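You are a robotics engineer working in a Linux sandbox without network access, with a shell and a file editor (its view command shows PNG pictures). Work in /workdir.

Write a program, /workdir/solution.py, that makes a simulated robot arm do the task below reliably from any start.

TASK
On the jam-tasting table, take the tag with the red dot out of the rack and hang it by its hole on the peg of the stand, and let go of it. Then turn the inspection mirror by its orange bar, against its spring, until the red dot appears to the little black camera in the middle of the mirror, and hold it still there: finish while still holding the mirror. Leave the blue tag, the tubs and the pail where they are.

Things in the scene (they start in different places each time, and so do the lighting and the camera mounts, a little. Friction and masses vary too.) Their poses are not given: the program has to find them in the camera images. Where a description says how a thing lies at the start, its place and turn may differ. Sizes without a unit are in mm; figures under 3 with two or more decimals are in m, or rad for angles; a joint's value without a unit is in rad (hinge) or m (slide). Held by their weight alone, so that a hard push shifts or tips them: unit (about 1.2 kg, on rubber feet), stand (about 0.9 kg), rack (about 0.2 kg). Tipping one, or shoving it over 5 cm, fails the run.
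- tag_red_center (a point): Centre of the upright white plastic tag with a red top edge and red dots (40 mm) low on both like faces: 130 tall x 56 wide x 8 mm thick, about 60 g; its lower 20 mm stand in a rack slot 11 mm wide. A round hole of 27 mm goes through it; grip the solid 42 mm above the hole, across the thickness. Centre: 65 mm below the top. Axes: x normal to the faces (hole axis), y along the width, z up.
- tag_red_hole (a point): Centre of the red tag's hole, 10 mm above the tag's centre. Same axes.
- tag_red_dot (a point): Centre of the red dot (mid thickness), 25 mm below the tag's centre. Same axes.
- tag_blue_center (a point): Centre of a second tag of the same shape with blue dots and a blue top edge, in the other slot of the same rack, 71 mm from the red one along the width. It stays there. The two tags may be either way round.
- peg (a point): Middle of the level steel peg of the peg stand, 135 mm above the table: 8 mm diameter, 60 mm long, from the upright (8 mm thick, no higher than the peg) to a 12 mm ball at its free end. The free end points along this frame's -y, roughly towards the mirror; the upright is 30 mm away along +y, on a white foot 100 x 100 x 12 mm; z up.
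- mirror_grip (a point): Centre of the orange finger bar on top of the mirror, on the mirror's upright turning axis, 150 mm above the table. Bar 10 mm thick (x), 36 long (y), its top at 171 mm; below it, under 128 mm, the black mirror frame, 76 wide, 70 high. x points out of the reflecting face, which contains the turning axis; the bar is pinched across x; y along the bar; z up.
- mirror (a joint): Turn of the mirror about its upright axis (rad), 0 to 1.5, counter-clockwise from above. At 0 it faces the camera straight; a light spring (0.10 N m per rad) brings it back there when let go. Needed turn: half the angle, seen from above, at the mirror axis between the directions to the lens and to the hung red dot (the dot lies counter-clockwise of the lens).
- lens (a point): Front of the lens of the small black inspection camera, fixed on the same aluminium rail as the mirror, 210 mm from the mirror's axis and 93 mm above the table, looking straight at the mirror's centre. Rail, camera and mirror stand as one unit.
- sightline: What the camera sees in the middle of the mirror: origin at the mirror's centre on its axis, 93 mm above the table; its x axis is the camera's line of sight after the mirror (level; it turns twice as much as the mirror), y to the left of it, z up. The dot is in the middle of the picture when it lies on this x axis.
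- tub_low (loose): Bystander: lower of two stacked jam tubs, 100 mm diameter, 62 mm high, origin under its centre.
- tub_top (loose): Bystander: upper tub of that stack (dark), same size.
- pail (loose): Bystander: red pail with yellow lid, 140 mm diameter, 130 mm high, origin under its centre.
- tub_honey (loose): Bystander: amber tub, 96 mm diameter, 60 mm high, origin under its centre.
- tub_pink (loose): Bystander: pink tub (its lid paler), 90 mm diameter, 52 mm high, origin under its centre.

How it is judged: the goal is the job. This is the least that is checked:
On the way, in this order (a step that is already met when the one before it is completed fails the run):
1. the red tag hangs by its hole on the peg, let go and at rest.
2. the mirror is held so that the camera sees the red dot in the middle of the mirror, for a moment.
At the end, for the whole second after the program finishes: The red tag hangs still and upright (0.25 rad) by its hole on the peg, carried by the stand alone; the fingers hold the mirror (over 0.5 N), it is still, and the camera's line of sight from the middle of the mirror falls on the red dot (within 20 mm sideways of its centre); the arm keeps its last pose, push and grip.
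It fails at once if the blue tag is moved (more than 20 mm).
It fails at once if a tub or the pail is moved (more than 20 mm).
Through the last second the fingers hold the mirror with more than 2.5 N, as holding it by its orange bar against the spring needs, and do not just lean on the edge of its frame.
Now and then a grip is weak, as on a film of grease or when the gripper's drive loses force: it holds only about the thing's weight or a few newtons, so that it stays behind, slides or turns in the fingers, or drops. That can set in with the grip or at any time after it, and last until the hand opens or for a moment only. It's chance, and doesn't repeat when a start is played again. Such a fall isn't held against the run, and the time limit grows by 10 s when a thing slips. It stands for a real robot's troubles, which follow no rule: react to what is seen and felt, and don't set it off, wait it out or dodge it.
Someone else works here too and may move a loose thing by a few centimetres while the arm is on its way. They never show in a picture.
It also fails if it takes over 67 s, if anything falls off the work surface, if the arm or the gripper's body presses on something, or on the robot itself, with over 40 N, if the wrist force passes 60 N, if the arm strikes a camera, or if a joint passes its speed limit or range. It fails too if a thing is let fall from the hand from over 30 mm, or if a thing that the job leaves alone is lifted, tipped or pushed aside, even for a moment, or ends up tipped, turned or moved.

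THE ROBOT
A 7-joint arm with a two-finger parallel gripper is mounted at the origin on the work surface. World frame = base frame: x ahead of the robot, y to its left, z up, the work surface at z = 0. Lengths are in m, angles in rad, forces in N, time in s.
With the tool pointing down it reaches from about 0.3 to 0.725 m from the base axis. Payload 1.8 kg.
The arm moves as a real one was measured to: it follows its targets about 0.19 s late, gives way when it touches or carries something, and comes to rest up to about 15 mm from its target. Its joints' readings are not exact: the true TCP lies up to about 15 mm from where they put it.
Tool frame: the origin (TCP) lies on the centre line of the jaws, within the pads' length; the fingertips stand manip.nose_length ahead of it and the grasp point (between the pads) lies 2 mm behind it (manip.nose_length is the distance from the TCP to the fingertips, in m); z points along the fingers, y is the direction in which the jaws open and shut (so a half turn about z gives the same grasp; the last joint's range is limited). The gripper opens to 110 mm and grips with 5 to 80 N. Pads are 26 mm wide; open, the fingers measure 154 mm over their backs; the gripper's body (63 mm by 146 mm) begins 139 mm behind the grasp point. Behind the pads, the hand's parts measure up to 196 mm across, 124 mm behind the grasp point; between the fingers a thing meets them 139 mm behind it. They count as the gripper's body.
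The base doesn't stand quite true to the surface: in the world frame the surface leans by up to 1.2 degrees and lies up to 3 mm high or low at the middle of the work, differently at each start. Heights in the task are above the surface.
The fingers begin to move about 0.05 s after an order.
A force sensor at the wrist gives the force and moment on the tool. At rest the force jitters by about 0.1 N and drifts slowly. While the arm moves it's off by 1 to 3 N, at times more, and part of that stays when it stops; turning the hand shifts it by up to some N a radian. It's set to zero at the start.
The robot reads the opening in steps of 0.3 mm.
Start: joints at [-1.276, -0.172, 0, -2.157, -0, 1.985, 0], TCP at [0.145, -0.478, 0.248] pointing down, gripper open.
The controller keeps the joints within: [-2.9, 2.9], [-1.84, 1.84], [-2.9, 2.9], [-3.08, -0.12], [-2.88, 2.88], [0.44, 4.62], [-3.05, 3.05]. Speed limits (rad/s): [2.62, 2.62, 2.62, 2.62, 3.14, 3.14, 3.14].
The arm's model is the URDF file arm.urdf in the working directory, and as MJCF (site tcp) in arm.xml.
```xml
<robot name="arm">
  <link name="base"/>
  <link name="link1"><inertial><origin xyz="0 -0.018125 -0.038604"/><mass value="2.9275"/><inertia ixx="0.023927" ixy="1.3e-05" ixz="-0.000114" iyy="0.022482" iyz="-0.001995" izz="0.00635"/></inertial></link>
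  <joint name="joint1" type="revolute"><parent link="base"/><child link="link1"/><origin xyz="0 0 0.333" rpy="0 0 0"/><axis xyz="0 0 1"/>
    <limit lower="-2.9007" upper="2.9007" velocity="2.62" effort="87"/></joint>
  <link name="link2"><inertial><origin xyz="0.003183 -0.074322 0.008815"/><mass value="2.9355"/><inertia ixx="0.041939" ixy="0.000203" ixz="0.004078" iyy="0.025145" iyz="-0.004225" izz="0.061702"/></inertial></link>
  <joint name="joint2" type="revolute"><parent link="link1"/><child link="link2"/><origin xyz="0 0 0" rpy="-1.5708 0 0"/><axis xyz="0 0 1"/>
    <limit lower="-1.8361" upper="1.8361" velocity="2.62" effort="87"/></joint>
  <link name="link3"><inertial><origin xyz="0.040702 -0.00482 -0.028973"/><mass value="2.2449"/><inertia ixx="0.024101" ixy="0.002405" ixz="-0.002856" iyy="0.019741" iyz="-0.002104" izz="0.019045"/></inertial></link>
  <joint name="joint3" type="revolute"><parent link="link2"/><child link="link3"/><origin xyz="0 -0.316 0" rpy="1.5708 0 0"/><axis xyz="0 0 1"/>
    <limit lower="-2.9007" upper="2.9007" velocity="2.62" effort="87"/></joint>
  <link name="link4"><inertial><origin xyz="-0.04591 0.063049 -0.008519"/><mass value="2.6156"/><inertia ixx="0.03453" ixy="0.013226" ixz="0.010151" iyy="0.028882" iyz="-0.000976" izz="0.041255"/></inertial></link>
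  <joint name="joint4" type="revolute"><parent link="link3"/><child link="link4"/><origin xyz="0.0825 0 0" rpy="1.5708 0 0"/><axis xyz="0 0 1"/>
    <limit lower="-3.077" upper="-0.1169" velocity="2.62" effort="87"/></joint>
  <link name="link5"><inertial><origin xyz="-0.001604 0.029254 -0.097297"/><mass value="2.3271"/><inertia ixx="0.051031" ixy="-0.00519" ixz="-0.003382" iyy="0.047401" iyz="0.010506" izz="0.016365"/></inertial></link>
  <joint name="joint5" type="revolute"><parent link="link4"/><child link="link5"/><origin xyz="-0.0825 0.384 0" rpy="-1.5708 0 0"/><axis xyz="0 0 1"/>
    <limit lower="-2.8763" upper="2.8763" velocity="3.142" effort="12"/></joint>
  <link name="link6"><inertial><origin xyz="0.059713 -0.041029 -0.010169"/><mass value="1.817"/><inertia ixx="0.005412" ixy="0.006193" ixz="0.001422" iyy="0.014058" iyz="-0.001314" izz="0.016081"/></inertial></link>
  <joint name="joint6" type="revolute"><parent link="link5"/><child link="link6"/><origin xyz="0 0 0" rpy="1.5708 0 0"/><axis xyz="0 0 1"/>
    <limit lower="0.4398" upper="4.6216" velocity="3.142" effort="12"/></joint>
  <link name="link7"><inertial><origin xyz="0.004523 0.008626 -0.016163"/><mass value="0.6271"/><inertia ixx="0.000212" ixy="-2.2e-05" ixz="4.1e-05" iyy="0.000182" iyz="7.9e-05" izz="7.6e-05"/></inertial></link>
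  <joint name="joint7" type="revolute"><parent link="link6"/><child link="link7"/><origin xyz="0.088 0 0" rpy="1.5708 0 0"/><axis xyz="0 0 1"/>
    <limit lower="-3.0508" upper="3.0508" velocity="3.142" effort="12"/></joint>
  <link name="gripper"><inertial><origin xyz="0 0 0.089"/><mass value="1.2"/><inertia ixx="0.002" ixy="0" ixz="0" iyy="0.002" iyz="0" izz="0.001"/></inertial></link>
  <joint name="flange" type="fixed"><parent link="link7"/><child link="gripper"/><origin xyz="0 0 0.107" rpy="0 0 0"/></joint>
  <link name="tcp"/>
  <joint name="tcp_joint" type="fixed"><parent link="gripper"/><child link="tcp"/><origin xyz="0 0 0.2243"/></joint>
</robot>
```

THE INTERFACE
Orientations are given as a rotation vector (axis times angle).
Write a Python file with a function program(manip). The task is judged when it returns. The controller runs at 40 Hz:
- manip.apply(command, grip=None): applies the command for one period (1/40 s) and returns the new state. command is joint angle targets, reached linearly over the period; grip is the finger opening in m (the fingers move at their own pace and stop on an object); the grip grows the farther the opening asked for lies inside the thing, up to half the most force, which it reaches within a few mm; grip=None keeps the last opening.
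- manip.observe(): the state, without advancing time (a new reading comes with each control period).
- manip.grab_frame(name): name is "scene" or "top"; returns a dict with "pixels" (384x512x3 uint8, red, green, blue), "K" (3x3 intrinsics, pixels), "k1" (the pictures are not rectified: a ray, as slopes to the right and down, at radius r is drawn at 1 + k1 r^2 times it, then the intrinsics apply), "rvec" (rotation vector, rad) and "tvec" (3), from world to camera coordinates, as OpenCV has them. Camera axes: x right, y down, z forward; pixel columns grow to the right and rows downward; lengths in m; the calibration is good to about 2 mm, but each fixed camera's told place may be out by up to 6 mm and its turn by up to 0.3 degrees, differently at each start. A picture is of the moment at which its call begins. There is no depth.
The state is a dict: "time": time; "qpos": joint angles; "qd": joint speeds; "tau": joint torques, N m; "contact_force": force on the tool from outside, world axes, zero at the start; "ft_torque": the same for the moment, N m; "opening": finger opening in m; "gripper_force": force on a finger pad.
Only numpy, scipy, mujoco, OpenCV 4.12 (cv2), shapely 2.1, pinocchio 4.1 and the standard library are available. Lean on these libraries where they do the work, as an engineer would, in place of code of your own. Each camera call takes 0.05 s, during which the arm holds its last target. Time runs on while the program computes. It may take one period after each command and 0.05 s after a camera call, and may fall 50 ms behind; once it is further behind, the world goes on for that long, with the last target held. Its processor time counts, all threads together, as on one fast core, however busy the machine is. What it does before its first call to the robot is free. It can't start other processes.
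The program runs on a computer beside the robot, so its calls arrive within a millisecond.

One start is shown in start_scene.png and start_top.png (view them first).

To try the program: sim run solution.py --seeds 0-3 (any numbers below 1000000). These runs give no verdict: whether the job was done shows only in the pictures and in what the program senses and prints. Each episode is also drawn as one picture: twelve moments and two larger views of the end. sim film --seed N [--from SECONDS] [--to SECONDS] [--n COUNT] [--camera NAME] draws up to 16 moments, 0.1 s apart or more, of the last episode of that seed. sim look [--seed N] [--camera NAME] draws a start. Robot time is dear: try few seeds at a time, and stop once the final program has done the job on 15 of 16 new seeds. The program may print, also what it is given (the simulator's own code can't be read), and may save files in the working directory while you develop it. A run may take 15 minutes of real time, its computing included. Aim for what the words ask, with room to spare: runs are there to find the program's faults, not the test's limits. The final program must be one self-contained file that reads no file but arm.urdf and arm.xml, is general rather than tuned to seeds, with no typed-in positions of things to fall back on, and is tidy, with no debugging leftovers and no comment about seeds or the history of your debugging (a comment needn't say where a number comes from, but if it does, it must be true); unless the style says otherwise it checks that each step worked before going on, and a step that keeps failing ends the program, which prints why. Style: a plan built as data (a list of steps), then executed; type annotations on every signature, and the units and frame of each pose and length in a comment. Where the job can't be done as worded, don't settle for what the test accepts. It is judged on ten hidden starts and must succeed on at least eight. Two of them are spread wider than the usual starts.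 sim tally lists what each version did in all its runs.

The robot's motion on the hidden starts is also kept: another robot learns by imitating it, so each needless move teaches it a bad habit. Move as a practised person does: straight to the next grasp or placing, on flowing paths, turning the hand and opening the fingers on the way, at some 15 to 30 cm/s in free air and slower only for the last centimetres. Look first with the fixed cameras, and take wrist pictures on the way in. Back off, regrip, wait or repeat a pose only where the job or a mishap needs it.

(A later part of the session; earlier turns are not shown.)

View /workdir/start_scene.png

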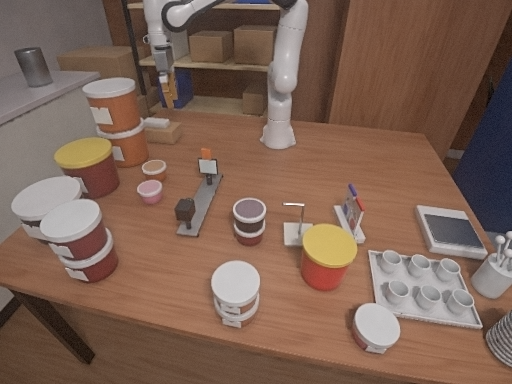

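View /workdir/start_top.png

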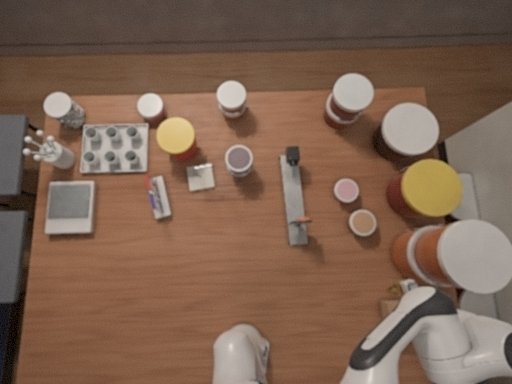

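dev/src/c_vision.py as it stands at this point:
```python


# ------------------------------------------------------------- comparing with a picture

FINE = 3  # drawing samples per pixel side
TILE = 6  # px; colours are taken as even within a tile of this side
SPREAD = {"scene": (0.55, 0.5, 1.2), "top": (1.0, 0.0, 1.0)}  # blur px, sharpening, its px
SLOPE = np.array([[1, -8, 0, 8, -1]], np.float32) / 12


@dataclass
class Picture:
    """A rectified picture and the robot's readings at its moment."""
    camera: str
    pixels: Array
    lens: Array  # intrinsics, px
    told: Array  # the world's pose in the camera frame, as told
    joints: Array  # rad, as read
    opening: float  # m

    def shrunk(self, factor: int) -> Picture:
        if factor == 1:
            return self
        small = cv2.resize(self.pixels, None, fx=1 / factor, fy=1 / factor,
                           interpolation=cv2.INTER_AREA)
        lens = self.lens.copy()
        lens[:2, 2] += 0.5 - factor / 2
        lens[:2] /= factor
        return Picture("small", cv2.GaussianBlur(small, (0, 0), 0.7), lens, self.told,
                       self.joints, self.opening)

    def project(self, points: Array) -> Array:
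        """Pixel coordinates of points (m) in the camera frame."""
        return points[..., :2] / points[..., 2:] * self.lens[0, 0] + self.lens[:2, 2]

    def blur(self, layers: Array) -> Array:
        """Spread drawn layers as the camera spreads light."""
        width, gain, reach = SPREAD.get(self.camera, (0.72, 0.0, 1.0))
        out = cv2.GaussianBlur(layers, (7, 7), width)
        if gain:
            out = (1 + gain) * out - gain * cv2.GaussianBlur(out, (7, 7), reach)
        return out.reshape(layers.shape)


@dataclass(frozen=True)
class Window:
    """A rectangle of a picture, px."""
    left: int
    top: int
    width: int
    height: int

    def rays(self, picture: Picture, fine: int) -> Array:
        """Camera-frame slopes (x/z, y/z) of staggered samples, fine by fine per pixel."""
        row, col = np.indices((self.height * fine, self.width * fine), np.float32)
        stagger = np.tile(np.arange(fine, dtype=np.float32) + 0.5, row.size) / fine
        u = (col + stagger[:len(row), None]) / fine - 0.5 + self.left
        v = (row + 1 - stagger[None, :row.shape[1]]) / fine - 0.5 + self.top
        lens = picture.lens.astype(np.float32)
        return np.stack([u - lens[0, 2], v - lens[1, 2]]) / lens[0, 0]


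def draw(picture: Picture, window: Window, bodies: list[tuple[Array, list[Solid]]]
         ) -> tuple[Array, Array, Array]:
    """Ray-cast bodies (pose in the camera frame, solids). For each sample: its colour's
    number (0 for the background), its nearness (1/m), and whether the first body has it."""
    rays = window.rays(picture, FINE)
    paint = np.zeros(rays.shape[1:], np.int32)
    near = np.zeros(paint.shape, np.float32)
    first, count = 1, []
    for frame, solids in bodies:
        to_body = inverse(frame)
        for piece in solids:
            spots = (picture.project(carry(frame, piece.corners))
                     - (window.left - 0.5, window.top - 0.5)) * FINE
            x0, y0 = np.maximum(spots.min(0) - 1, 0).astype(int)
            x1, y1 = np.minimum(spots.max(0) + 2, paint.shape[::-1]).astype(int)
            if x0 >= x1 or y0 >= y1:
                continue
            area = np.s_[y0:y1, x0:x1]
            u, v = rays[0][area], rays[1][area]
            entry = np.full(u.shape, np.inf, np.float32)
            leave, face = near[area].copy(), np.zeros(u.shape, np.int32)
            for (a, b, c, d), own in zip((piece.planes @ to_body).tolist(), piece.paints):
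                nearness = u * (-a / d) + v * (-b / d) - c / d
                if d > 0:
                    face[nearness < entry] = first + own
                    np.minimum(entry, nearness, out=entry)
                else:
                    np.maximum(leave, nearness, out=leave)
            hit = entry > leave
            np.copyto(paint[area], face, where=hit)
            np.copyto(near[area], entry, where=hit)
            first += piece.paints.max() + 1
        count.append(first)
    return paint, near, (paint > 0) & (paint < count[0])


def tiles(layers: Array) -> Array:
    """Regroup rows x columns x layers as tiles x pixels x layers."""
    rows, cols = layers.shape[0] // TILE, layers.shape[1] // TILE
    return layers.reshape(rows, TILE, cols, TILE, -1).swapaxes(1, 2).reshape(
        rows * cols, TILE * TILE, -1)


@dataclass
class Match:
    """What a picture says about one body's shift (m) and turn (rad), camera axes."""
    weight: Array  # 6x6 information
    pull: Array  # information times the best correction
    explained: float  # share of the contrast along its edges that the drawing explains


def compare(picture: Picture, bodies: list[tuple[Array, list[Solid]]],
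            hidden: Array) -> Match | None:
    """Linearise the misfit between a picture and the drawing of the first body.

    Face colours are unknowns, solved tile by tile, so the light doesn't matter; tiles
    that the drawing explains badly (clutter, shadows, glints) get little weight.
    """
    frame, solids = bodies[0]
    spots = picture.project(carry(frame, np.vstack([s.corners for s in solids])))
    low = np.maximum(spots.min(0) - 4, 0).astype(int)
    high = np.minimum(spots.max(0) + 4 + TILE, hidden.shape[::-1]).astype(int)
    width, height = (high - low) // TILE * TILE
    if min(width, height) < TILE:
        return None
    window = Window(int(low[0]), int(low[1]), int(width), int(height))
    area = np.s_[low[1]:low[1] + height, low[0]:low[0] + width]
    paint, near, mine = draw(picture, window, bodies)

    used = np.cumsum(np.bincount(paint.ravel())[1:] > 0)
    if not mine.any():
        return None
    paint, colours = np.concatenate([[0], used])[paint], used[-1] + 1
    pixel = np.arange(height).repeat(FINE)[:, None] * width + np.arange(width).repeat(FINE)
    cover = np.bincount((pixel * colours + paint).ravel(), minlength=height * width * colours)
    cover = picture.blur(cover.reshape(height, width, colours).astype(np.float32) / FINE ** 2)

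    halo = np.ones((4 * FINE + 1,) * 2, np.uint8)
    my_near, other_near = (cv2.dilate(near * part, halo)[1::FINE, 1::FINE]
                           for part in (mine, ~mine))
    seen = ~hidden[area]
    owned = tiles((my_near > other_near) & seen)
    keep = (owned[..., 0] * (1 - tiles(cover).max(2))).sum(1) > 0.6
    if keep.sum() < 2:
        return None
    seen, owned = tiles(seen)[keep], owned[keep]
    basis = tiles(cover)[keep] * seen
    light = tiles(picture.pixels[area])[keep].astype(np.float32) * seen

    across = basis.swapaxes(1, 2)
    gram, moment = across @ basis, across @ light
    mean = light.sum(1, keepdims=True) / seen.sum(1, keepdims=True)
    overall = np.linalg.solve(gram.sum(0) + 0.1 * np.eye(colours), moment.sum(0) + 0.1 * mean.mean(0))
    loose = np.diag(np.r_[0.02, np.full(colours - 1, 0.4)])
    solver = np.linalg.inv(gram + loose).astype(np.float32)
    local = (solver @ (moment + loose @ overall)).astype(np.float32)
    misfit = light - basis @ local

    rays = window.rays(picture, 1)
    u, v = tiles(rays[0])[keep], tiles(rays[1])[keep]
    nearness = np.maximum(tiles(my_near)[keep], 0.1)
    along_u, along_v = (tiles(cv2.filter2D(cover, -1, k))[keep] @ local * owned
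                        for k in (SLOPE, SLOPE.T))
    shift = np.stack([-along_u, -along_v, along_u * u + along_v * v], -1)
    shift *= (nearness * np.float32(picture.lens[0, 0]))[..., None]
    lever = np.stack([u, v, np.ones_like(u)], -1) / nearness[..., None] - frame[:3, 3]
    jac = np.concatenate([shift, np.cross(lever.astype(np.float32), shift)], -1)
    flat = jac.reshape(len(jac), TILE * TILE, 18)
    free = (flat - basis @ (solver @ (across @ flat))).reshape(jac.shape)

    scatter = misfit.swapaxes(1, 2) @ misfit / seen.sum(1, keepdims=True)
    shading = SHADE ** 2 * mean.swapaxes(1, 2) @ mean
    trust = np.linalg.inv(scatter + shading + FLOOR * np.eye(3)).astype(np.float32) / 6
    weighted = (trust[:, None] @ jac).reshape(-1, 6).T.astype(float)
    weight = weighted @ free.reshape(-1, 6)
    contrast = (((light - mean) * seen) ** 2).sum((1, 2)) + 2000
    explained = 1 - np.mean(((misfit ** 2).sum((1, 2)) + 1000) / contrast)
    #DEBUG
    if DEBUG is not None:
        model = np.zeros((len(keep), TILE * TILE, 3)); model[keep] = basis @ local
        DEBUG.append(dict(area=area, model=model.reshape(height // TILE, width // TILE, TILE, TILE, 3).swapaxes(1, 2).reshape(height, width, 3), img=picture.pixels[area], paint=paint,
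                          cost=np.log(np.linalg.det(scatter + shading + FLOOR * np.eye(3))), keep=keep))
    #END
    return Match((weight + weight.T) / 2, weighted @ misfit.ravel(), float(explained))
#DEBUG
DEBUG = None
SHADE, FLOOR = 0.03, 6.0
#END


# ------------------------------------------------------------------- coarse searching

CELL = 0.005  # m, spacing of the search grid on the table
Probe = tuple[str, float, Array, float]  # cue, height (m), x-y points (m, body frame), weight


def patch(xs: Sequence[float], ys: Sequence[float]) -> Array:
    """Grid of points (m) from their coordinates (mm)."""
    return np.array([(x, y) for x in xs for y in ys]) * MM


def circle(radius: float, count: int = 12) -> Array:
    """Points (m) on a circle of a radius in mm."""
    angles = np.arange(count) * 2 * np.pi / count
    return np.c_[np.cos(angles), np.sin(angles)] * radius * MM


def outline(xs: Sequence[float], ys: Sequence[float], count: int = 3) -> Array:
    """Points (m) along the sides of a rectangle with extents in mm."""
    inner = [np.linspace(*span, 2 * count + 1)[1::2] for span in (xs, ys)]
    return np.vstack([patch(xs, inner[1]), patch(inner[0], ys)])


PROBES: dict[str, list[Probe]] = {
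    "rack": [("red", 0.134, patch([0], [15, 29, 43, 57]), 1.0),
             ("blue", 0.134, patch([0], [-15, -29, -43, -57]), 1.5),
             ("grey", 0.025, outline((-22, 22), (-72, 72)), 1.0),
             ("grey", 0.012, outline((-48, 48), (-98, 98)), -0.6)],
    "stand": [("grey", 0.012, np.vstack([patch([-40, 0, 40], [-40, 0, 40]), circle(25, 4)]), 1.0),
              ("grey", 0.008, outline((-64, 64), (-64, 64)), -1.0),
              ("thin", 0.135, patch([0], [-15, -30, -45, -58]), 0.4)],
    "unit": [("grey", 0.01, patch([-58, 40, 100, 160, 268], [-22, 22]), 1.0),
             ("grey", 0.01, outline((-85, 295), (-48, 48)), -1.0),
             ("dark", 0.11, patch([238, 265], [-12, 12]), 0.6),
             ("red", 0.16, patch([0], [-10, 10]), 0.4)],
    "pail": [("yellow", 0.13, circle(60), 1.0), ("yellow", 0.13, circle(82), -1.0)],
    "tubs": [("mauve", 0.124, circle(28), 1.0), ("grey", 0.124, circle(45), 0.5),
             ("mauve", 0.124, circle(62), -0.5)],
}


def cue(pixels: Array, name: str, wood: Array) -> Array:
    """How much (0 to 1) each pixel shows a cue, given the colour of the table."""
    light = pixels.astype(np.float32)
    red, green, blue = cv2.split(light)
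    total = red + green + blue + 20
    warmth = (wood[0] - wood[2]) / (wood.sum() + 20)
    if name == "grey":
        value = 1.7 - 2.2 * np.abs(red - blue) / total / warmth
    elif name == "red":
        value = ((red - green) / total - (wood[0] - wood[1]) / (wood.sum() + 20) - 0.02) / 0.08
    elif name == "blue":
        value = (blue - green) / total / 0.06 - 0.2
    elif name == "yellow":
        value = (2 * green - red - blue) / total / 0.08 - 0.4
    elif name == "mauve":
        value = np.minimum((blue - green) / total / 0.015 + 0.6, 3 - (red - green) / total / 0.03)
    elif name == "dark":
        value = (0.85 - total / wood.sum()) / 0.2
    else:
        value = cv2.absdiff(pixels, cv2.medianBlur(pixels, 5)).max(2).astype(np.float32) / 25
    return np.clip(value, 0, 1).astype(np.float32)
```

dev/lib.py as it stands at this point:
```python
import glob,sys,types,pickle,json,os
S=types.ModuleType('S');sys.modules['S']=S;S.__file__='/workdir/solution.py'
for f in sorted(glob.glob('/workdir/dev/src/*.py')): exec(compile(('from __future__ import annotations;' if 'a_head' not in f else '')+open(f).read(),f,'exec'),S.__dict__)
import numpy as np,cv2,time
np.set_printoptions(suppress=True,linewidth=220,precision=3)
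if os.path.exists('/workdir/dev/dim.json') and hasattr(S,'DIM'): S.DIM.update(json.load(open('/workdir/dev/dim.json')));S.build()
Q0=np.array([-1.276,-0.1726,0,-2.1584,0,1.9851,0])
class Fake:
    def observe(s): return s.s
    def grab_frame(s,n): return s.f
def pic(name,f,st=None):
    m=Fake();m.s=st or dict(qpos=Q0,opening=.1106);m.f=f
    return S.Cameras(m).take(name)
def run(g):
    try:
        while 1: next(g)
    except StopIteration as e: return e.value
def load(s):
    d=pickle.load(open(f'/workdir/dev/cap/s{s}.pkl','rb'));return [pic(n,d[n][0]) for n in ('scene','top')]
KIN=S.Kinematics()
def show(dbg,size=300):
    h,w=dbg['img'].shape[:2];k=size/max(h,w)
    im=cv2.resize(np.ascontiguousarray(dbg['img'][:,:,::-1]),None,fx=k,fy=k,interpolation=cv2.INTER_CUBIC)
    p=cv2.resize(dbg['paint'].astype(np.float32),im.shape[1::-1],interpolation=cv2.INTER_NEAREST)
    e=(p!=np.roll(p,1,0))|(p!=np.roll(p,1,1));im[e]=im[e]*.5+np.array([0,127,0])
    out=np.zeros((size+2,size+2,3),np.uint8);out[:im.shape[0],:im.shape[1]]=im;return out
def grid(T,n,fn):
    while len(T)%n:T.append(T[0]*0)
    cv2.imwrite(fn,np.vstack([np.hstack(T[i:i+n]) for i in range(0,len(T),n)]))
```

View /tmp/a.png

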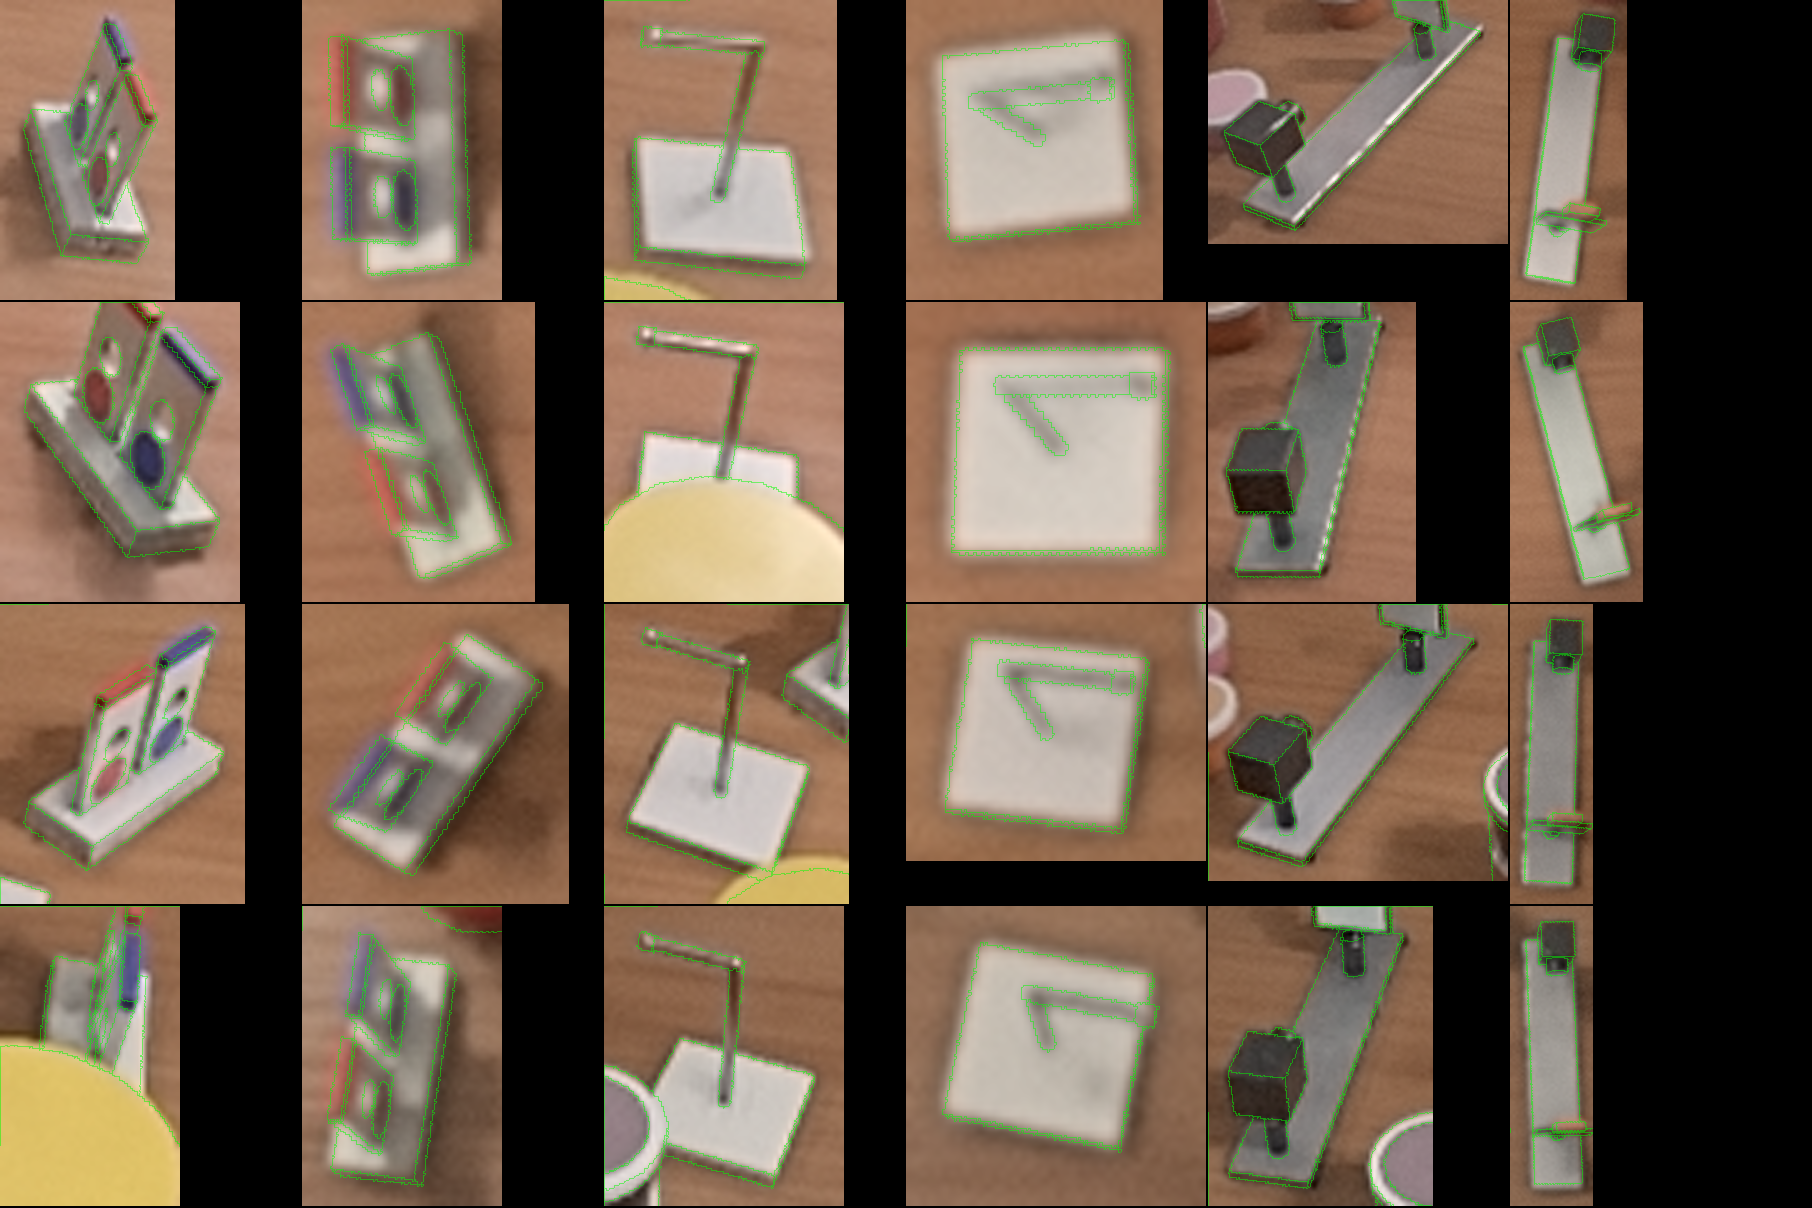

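```bash
cd /workdir; cat > dev/calib.py <<'E'
from lib import *
import re
src=open('/workdir/dev/src/c_vision.py').read()
fn=src[src.index('def compare('):src.index('#DEBUG\n    if DEBUG')].replace('def compare(','def cost(').replace('hidden: Array)','hidden, fix)').replace('-> Match | None','')
fn=fn.replace("    if min(width, height)","    low,width,height=fix.setdefault('w',(low,width,height))\n    if min(width, height)").replace("    if keep.sum()","    keep=fix.setdefault('k',keep)\n    if keep.sum()")
fn=fn[:fn.index('    rays = window.rays(picture, 1)')]+'''    scatter = misfit.swapaxes(1, 2) @ misfit / seen.sum(1, keepdims=True)
    scatter = scatter + (local-overall).swapaxes(1,2)@loose@(local-overall)/36
    return np.log(np.linalg.det(scatter + SHADE ** 2 * mean.swapaxes(1, 2) @ mean + FLOOR * np.eye(3))).sum()
'''
exec(fn,S.__dict__)
def mk(items):
    fix=[{} for _ in items];hid=[w.arm_shadow(p,p.camera)&(b!='wrist') for w,p,b in items]
    def f():
        c=0
        for (w,p,b),fx,h in zip(items,fix,hid):
            names=[b]+(sorted(w.known-{b}) if b!='wrist' else [])
            c+=S.cost(p,[(w.camera(p,p.camera)@w.pose(n,p.joints),w.solids(n,p.opening)) for n in names],h,fx) or 0
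        return c
    f();return f
def tune(f,keys,h=1.):
    for k in keys:
        v=S.DIM[k];c=[]
        for d in(-h,0,h): S.DIM[k]=v+d;S.build();c.append(f())
        cur=c[0]-2*c[1]+c[2];st=np.clip(-(c[2]-c[0])/2/cur,-2,2)*h if cur>0 else h*np.sign(c[0]-c[2])*1.5
        S.DIM[k]=round(float(v+st),2);S.build();print(k,S.DIM[k],'(%.0f)'%cur,end='; ')
    print(flush=True)
def psf(f,cam):
    v=list(S.SPREAD[cam])
    for i,h in enumerate((.05,.1,.15)):
        c=[]
        for d in(-h,0,h): u=list(v);u[i]+=d;S.SPREAD[cam]=tuple(u);c.append(f())
        cur=c[0]-2*c[1]+c[2];v[i]+=np.clip(-(c[2]-c[0])/2/cur,-2,2)*h if cur>0 else h*np.sign(c[0]-c[2])
    S.SPREAD[cam]=tuple(float(x) for x in v);print(cam,np.array(v),c[1])
if __name__=='__main__':
    seeds=[s for s in range(12) if s!=8];PP=[load(s) for s in seeds];WW=[]
    for P in PP: w=S.World(KIN);run(w.survey(P));WW.append(w)
    for it in range(7):
        for w,P in zip(WW,PP):
            w.cov=S.World(KIN).cov;m=w.mean.copy()
            for k in('scene','top','table','tag'): w.mean[S.AT[k]]=0
            run(w.fit([(p,b) for b in('rack','tag','stand','unit','mirror','pail','tubs') for p in P][:10],(2,2,1,1,1,1)))
        it_=lambda *bs,cams=('scene','top'):mk([(w,p,b) for w,P in zip(WW,PP) for p in P for b in bs if p.camera in cams])
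        tune(it_('rack','tag'),['cap','rx','ry','rz','tagz'],.7)
        tune(it_('stand'),['ball'])
        tune(it_('unit'),['r0','r1','rw','rz1','rz0','c0','c1','cw','cz','lr','pr','mp'],.7)
        tune(it_('mirror'),['fb','ff','gw','gh','gf'],.4)
        for c in('scene','top'):psf(it_('mirror','stand','unit',cams=(c,)),c)
        print(np.mean([w.mean[:15] for w in WW],0)*1e3,np.std([w.mean[:15] for w in WW],0)*1e3)
    json.dump(S.DIM,open('/workdir/dev/dim.json','w'))
E
time OMP_NUM_THREADS=1 python dev/calib.py
```

```text
cap 7.4 (2); rx 30.58 (18); ry 79.95 (8); rz 26.23 (5); tagz 70.45 (4); 
ball -30.72 (1); 
r0 -71.05 (-2); r1 278.83 (5); rw 33.85 (31); rz1 11.4 (8); rz0 2.55 (2); c0 227.1 (7); c1 276.4 (4); cw 22.58 (19); cz 22.41 (8); lr 15.28 (3); pr 8.21 (6); mp 11.4 (2); 
fb -5.58 (1); ff -1.1 (-0); gw 33.59 (5); gh 31.13 (2); gf 0.8 (1); 
scene [0.65 0.3  1.05] 9961.366933651352
top [ 1.091 -0.129  1.15 ] 9398.339531471827
[-1.053  0.204 -4.028 -0.728  0.115 -2.653 -0.722  0.693 -9.926 -1.04   2.122  0.762  3.903 -0.884  6.858] [1.419 1.94  2.445 1.057 0.897 1.286 1.123 1.765 3.264 0.98  1.107 1.229 1.472 7.702 9.492]
cap 8.8 (2); rx 30.75 (25); ry 80.0 (10); rz 26.33 (14); tagz 71.32 (4); 
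ball -29.22 (-0); 
r0 -72.45 (0); r1 278.42 (10); rw 34.41 (52); rz1 12.71 (11); rz0 1.5 (-1); c0 226.92 (4); c1 276.58 (10); cw 22.34 (21); cz 23.16 (5); lr 15.23 (3); pr 7.88 (5); mp 12.53 (1); 
fb -6.18 (-1); ff -0.5 (-0); gw 33.45 (2); gh 30.97 (2); gf 1.6 (1); 
scene [0.746 0.1   0.75 ] 11446.464574639185
top [ 1.03  -0.205  1.45 ] 9796.413266316737
[-0.854 -0.211 -4.92  -0.755  0.333 -1.705 -0.188  1.291 -9.739 -1.677  1.64   0.191  4.092  1.287  4.704] [1.126 1.984 3.145 0.998 1.109 1.07  1.097 2.046 3.702 1.005 1.146 1.029 1.834 7.572 9.49 ]
cap 10.2 (1); rx 30.9 (26); ry 80.05 (7); rz 26.44 (10); tagz 71.8 (8); 
ball -30.04 (1); 
r0 -73.85 (3); r1 278.68 (9); rw 34.82 (49); rz1 12.92 (17); rz0 0.1 (2); c0 226.26 (3); c1 276.54 (10); cw 22.23 (18); cz 23.09 (7); lr 15.51 (2); pr 7.97 (4); mp 11.36 (2); 
fb -6.98 (0); ff -1.05 (2); gw 33.94 (1); gh 30.17 (0); gf 2.08 (1); 
scene [ 0.781 -0.1    0.9  ] 12237.17401981166
top [ 1.006 -0.247  1.75 ] 9881.549688806657
[-0.703 -0.52  -4.987 -0.654  0.412 -1.262 -0.035  1.602 -8.83  -1.911  1.328 -0.041  3.876  2.378  3.223] [ 1.125  1.989  3.221  1.054  1.152  1.238  1.204  2.022  3.76   1.081  1.256  1.071  1.879  8.118 10.133]
cap 11.41 (2); rx 31.02 (23); ry 80.11 (8); rz 26.31 (6); tagz 72.32 (6); 
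ball -29.99 (1); 
r0 -75.25 (0); r1 278.91 (10); rw 34.99 (46); rz1 12.87 (14); rz0 -1.03 (2); c0 225.9 (3); c1 276.58 (8); cw 22.3 (14); cz 23.07 (6); lr 15.7 (1); pr 7.97 (4); mp 11.14 (3); 
fb -7.22 (0); ff -1.85 (1); gw 33.6 (1); gh 29.51 (1); gf 2.53 (1); 
scene [ 0.709 -0.3    1.05 ] 12568.819835666634
top [ 0.975 -0.27   2.011] 10037.78036689907
[-0.68  -0.829 -4.096 -0.804  0.536 -1.138 -0.176  1.288 -7.432 -1.958  1.253 -0.238  3.348  2.855  2.29 ] [1.186 2.082 2.677 1.06  1.16  1.399 1.246 1.863 3.218 1.054 1.287 1.211 1.603 7.993 9.957]
cap 11.88 (2); rx 31.07 (21); ry 80.2 (9); rz 26.17 (6); tagz 72.72 (6); 
ball -30.04 (1); 
r0 -76.3 (-1); r1 279.1 (10); rw 35.08 (42); rz1 12.64 (14); rz0 -2.18 (1); c0 225.85 (4); c1 276.65 (9); cw 22.35 (16); cz 23.09 (7); lr 15.66 (3); pr 7.97 (5); mp 10.89 (3); 
fb -7.82 (-0); ff -2.65 (0); gw 33.0 (-0); gh 28.91 (-0); gf 2.81 (0); 
scene [ 0.621 -0.486  1.35 ] 12697.78320650678
top [ 0.948 -0.277  2.238] 10120.855922165025
[-0.754 -0.917 -3.442 -0.832  0.77  -1.063 -0.356  1.035 -6.581 -1.838  1.224 -0.518  2.982  3.084  2.339] [1.15  2.109 2.475 1.101 1.235 1.58  1.188 1.818 2.893 1.081 1.389 1.364 1.412 7.997 9.806]
cap 12.73 (0); rx 31.17 (19); ry 80.26 (10); rz 26.17 (5); tagz 73.03 (5); 
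ball -29.99 (1); 
r0 -77.7 (3); r1 279.15 (10); rw 35.13 (42); rz1 12.06 (10); rz0 -1.72 (0); c0 225.78 (3); c1 276.69 (8); cw 22.39 (17); cz 23.04 (8); lr 15.7 (3); pr 7.91 (4); mp 10.64 (3); 
fb -7.22 (0); ff -2.68 (2); gw 32.2 (1); gh 28.76 (3); gf 3.61 (0); 
scene [ 0.521 -0.543  1.65 ] 13031.241305309479
top [ 0.935 -0.274  2.455] 10152.133755379647
[-0.697 -1.005 -3.106 -0.796  0.769 -0.961 -0.382  0.859 -5.823 -1.742  1.131 -0.546  2.704  2.951  2.387] [1.108 2.158 2.258 1.179 1.228 1.622 1.109 1.803 2.82  1.117 1.398 1.393 1.287 7.949 9.927]
cap 12.34 (2); rx 31.14 (19); ry 80.37 (8); rz 26.11 (6); tagz 72.84 (2); 
ball -29.96 (2); 
r0 -79.1 (2); r1 279.13 (11); rw 35.21 (45); rz1 11.55 (13); rz0 -3.03 (1); c0 225.84 (4); c1 276.84 (9); cw 22.41 (18); cz 22.94 (8); lr 15.65 (3); pr 7.96 (3); mp 10.54 (3); 
fb -7.45 (1); ff -2.14 (1); gw 31.68 (2); gh 28.79 (1); gf 4.41 (0); 
scene [ 0.513 -0.509  1.95 ] 13360.834253893656
top [ 0.929 -0.265  2.628] 10206.344902701434
[-0.634 -1.055 -2.955 -0.644  0.787 -0.787 -0.347  0.819 -5.103 -1.591  0.99  -0.611  2.458  2.738  2.13 ] [ 1.083  2.152  2.254  1.169  1.307  1.586  1.063  1.839  2.61   1.112  1.394  1.43   1.177  7.809 10.038]

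real	1m18.683s
user	1m18.407s
sys	0m0.089s
```

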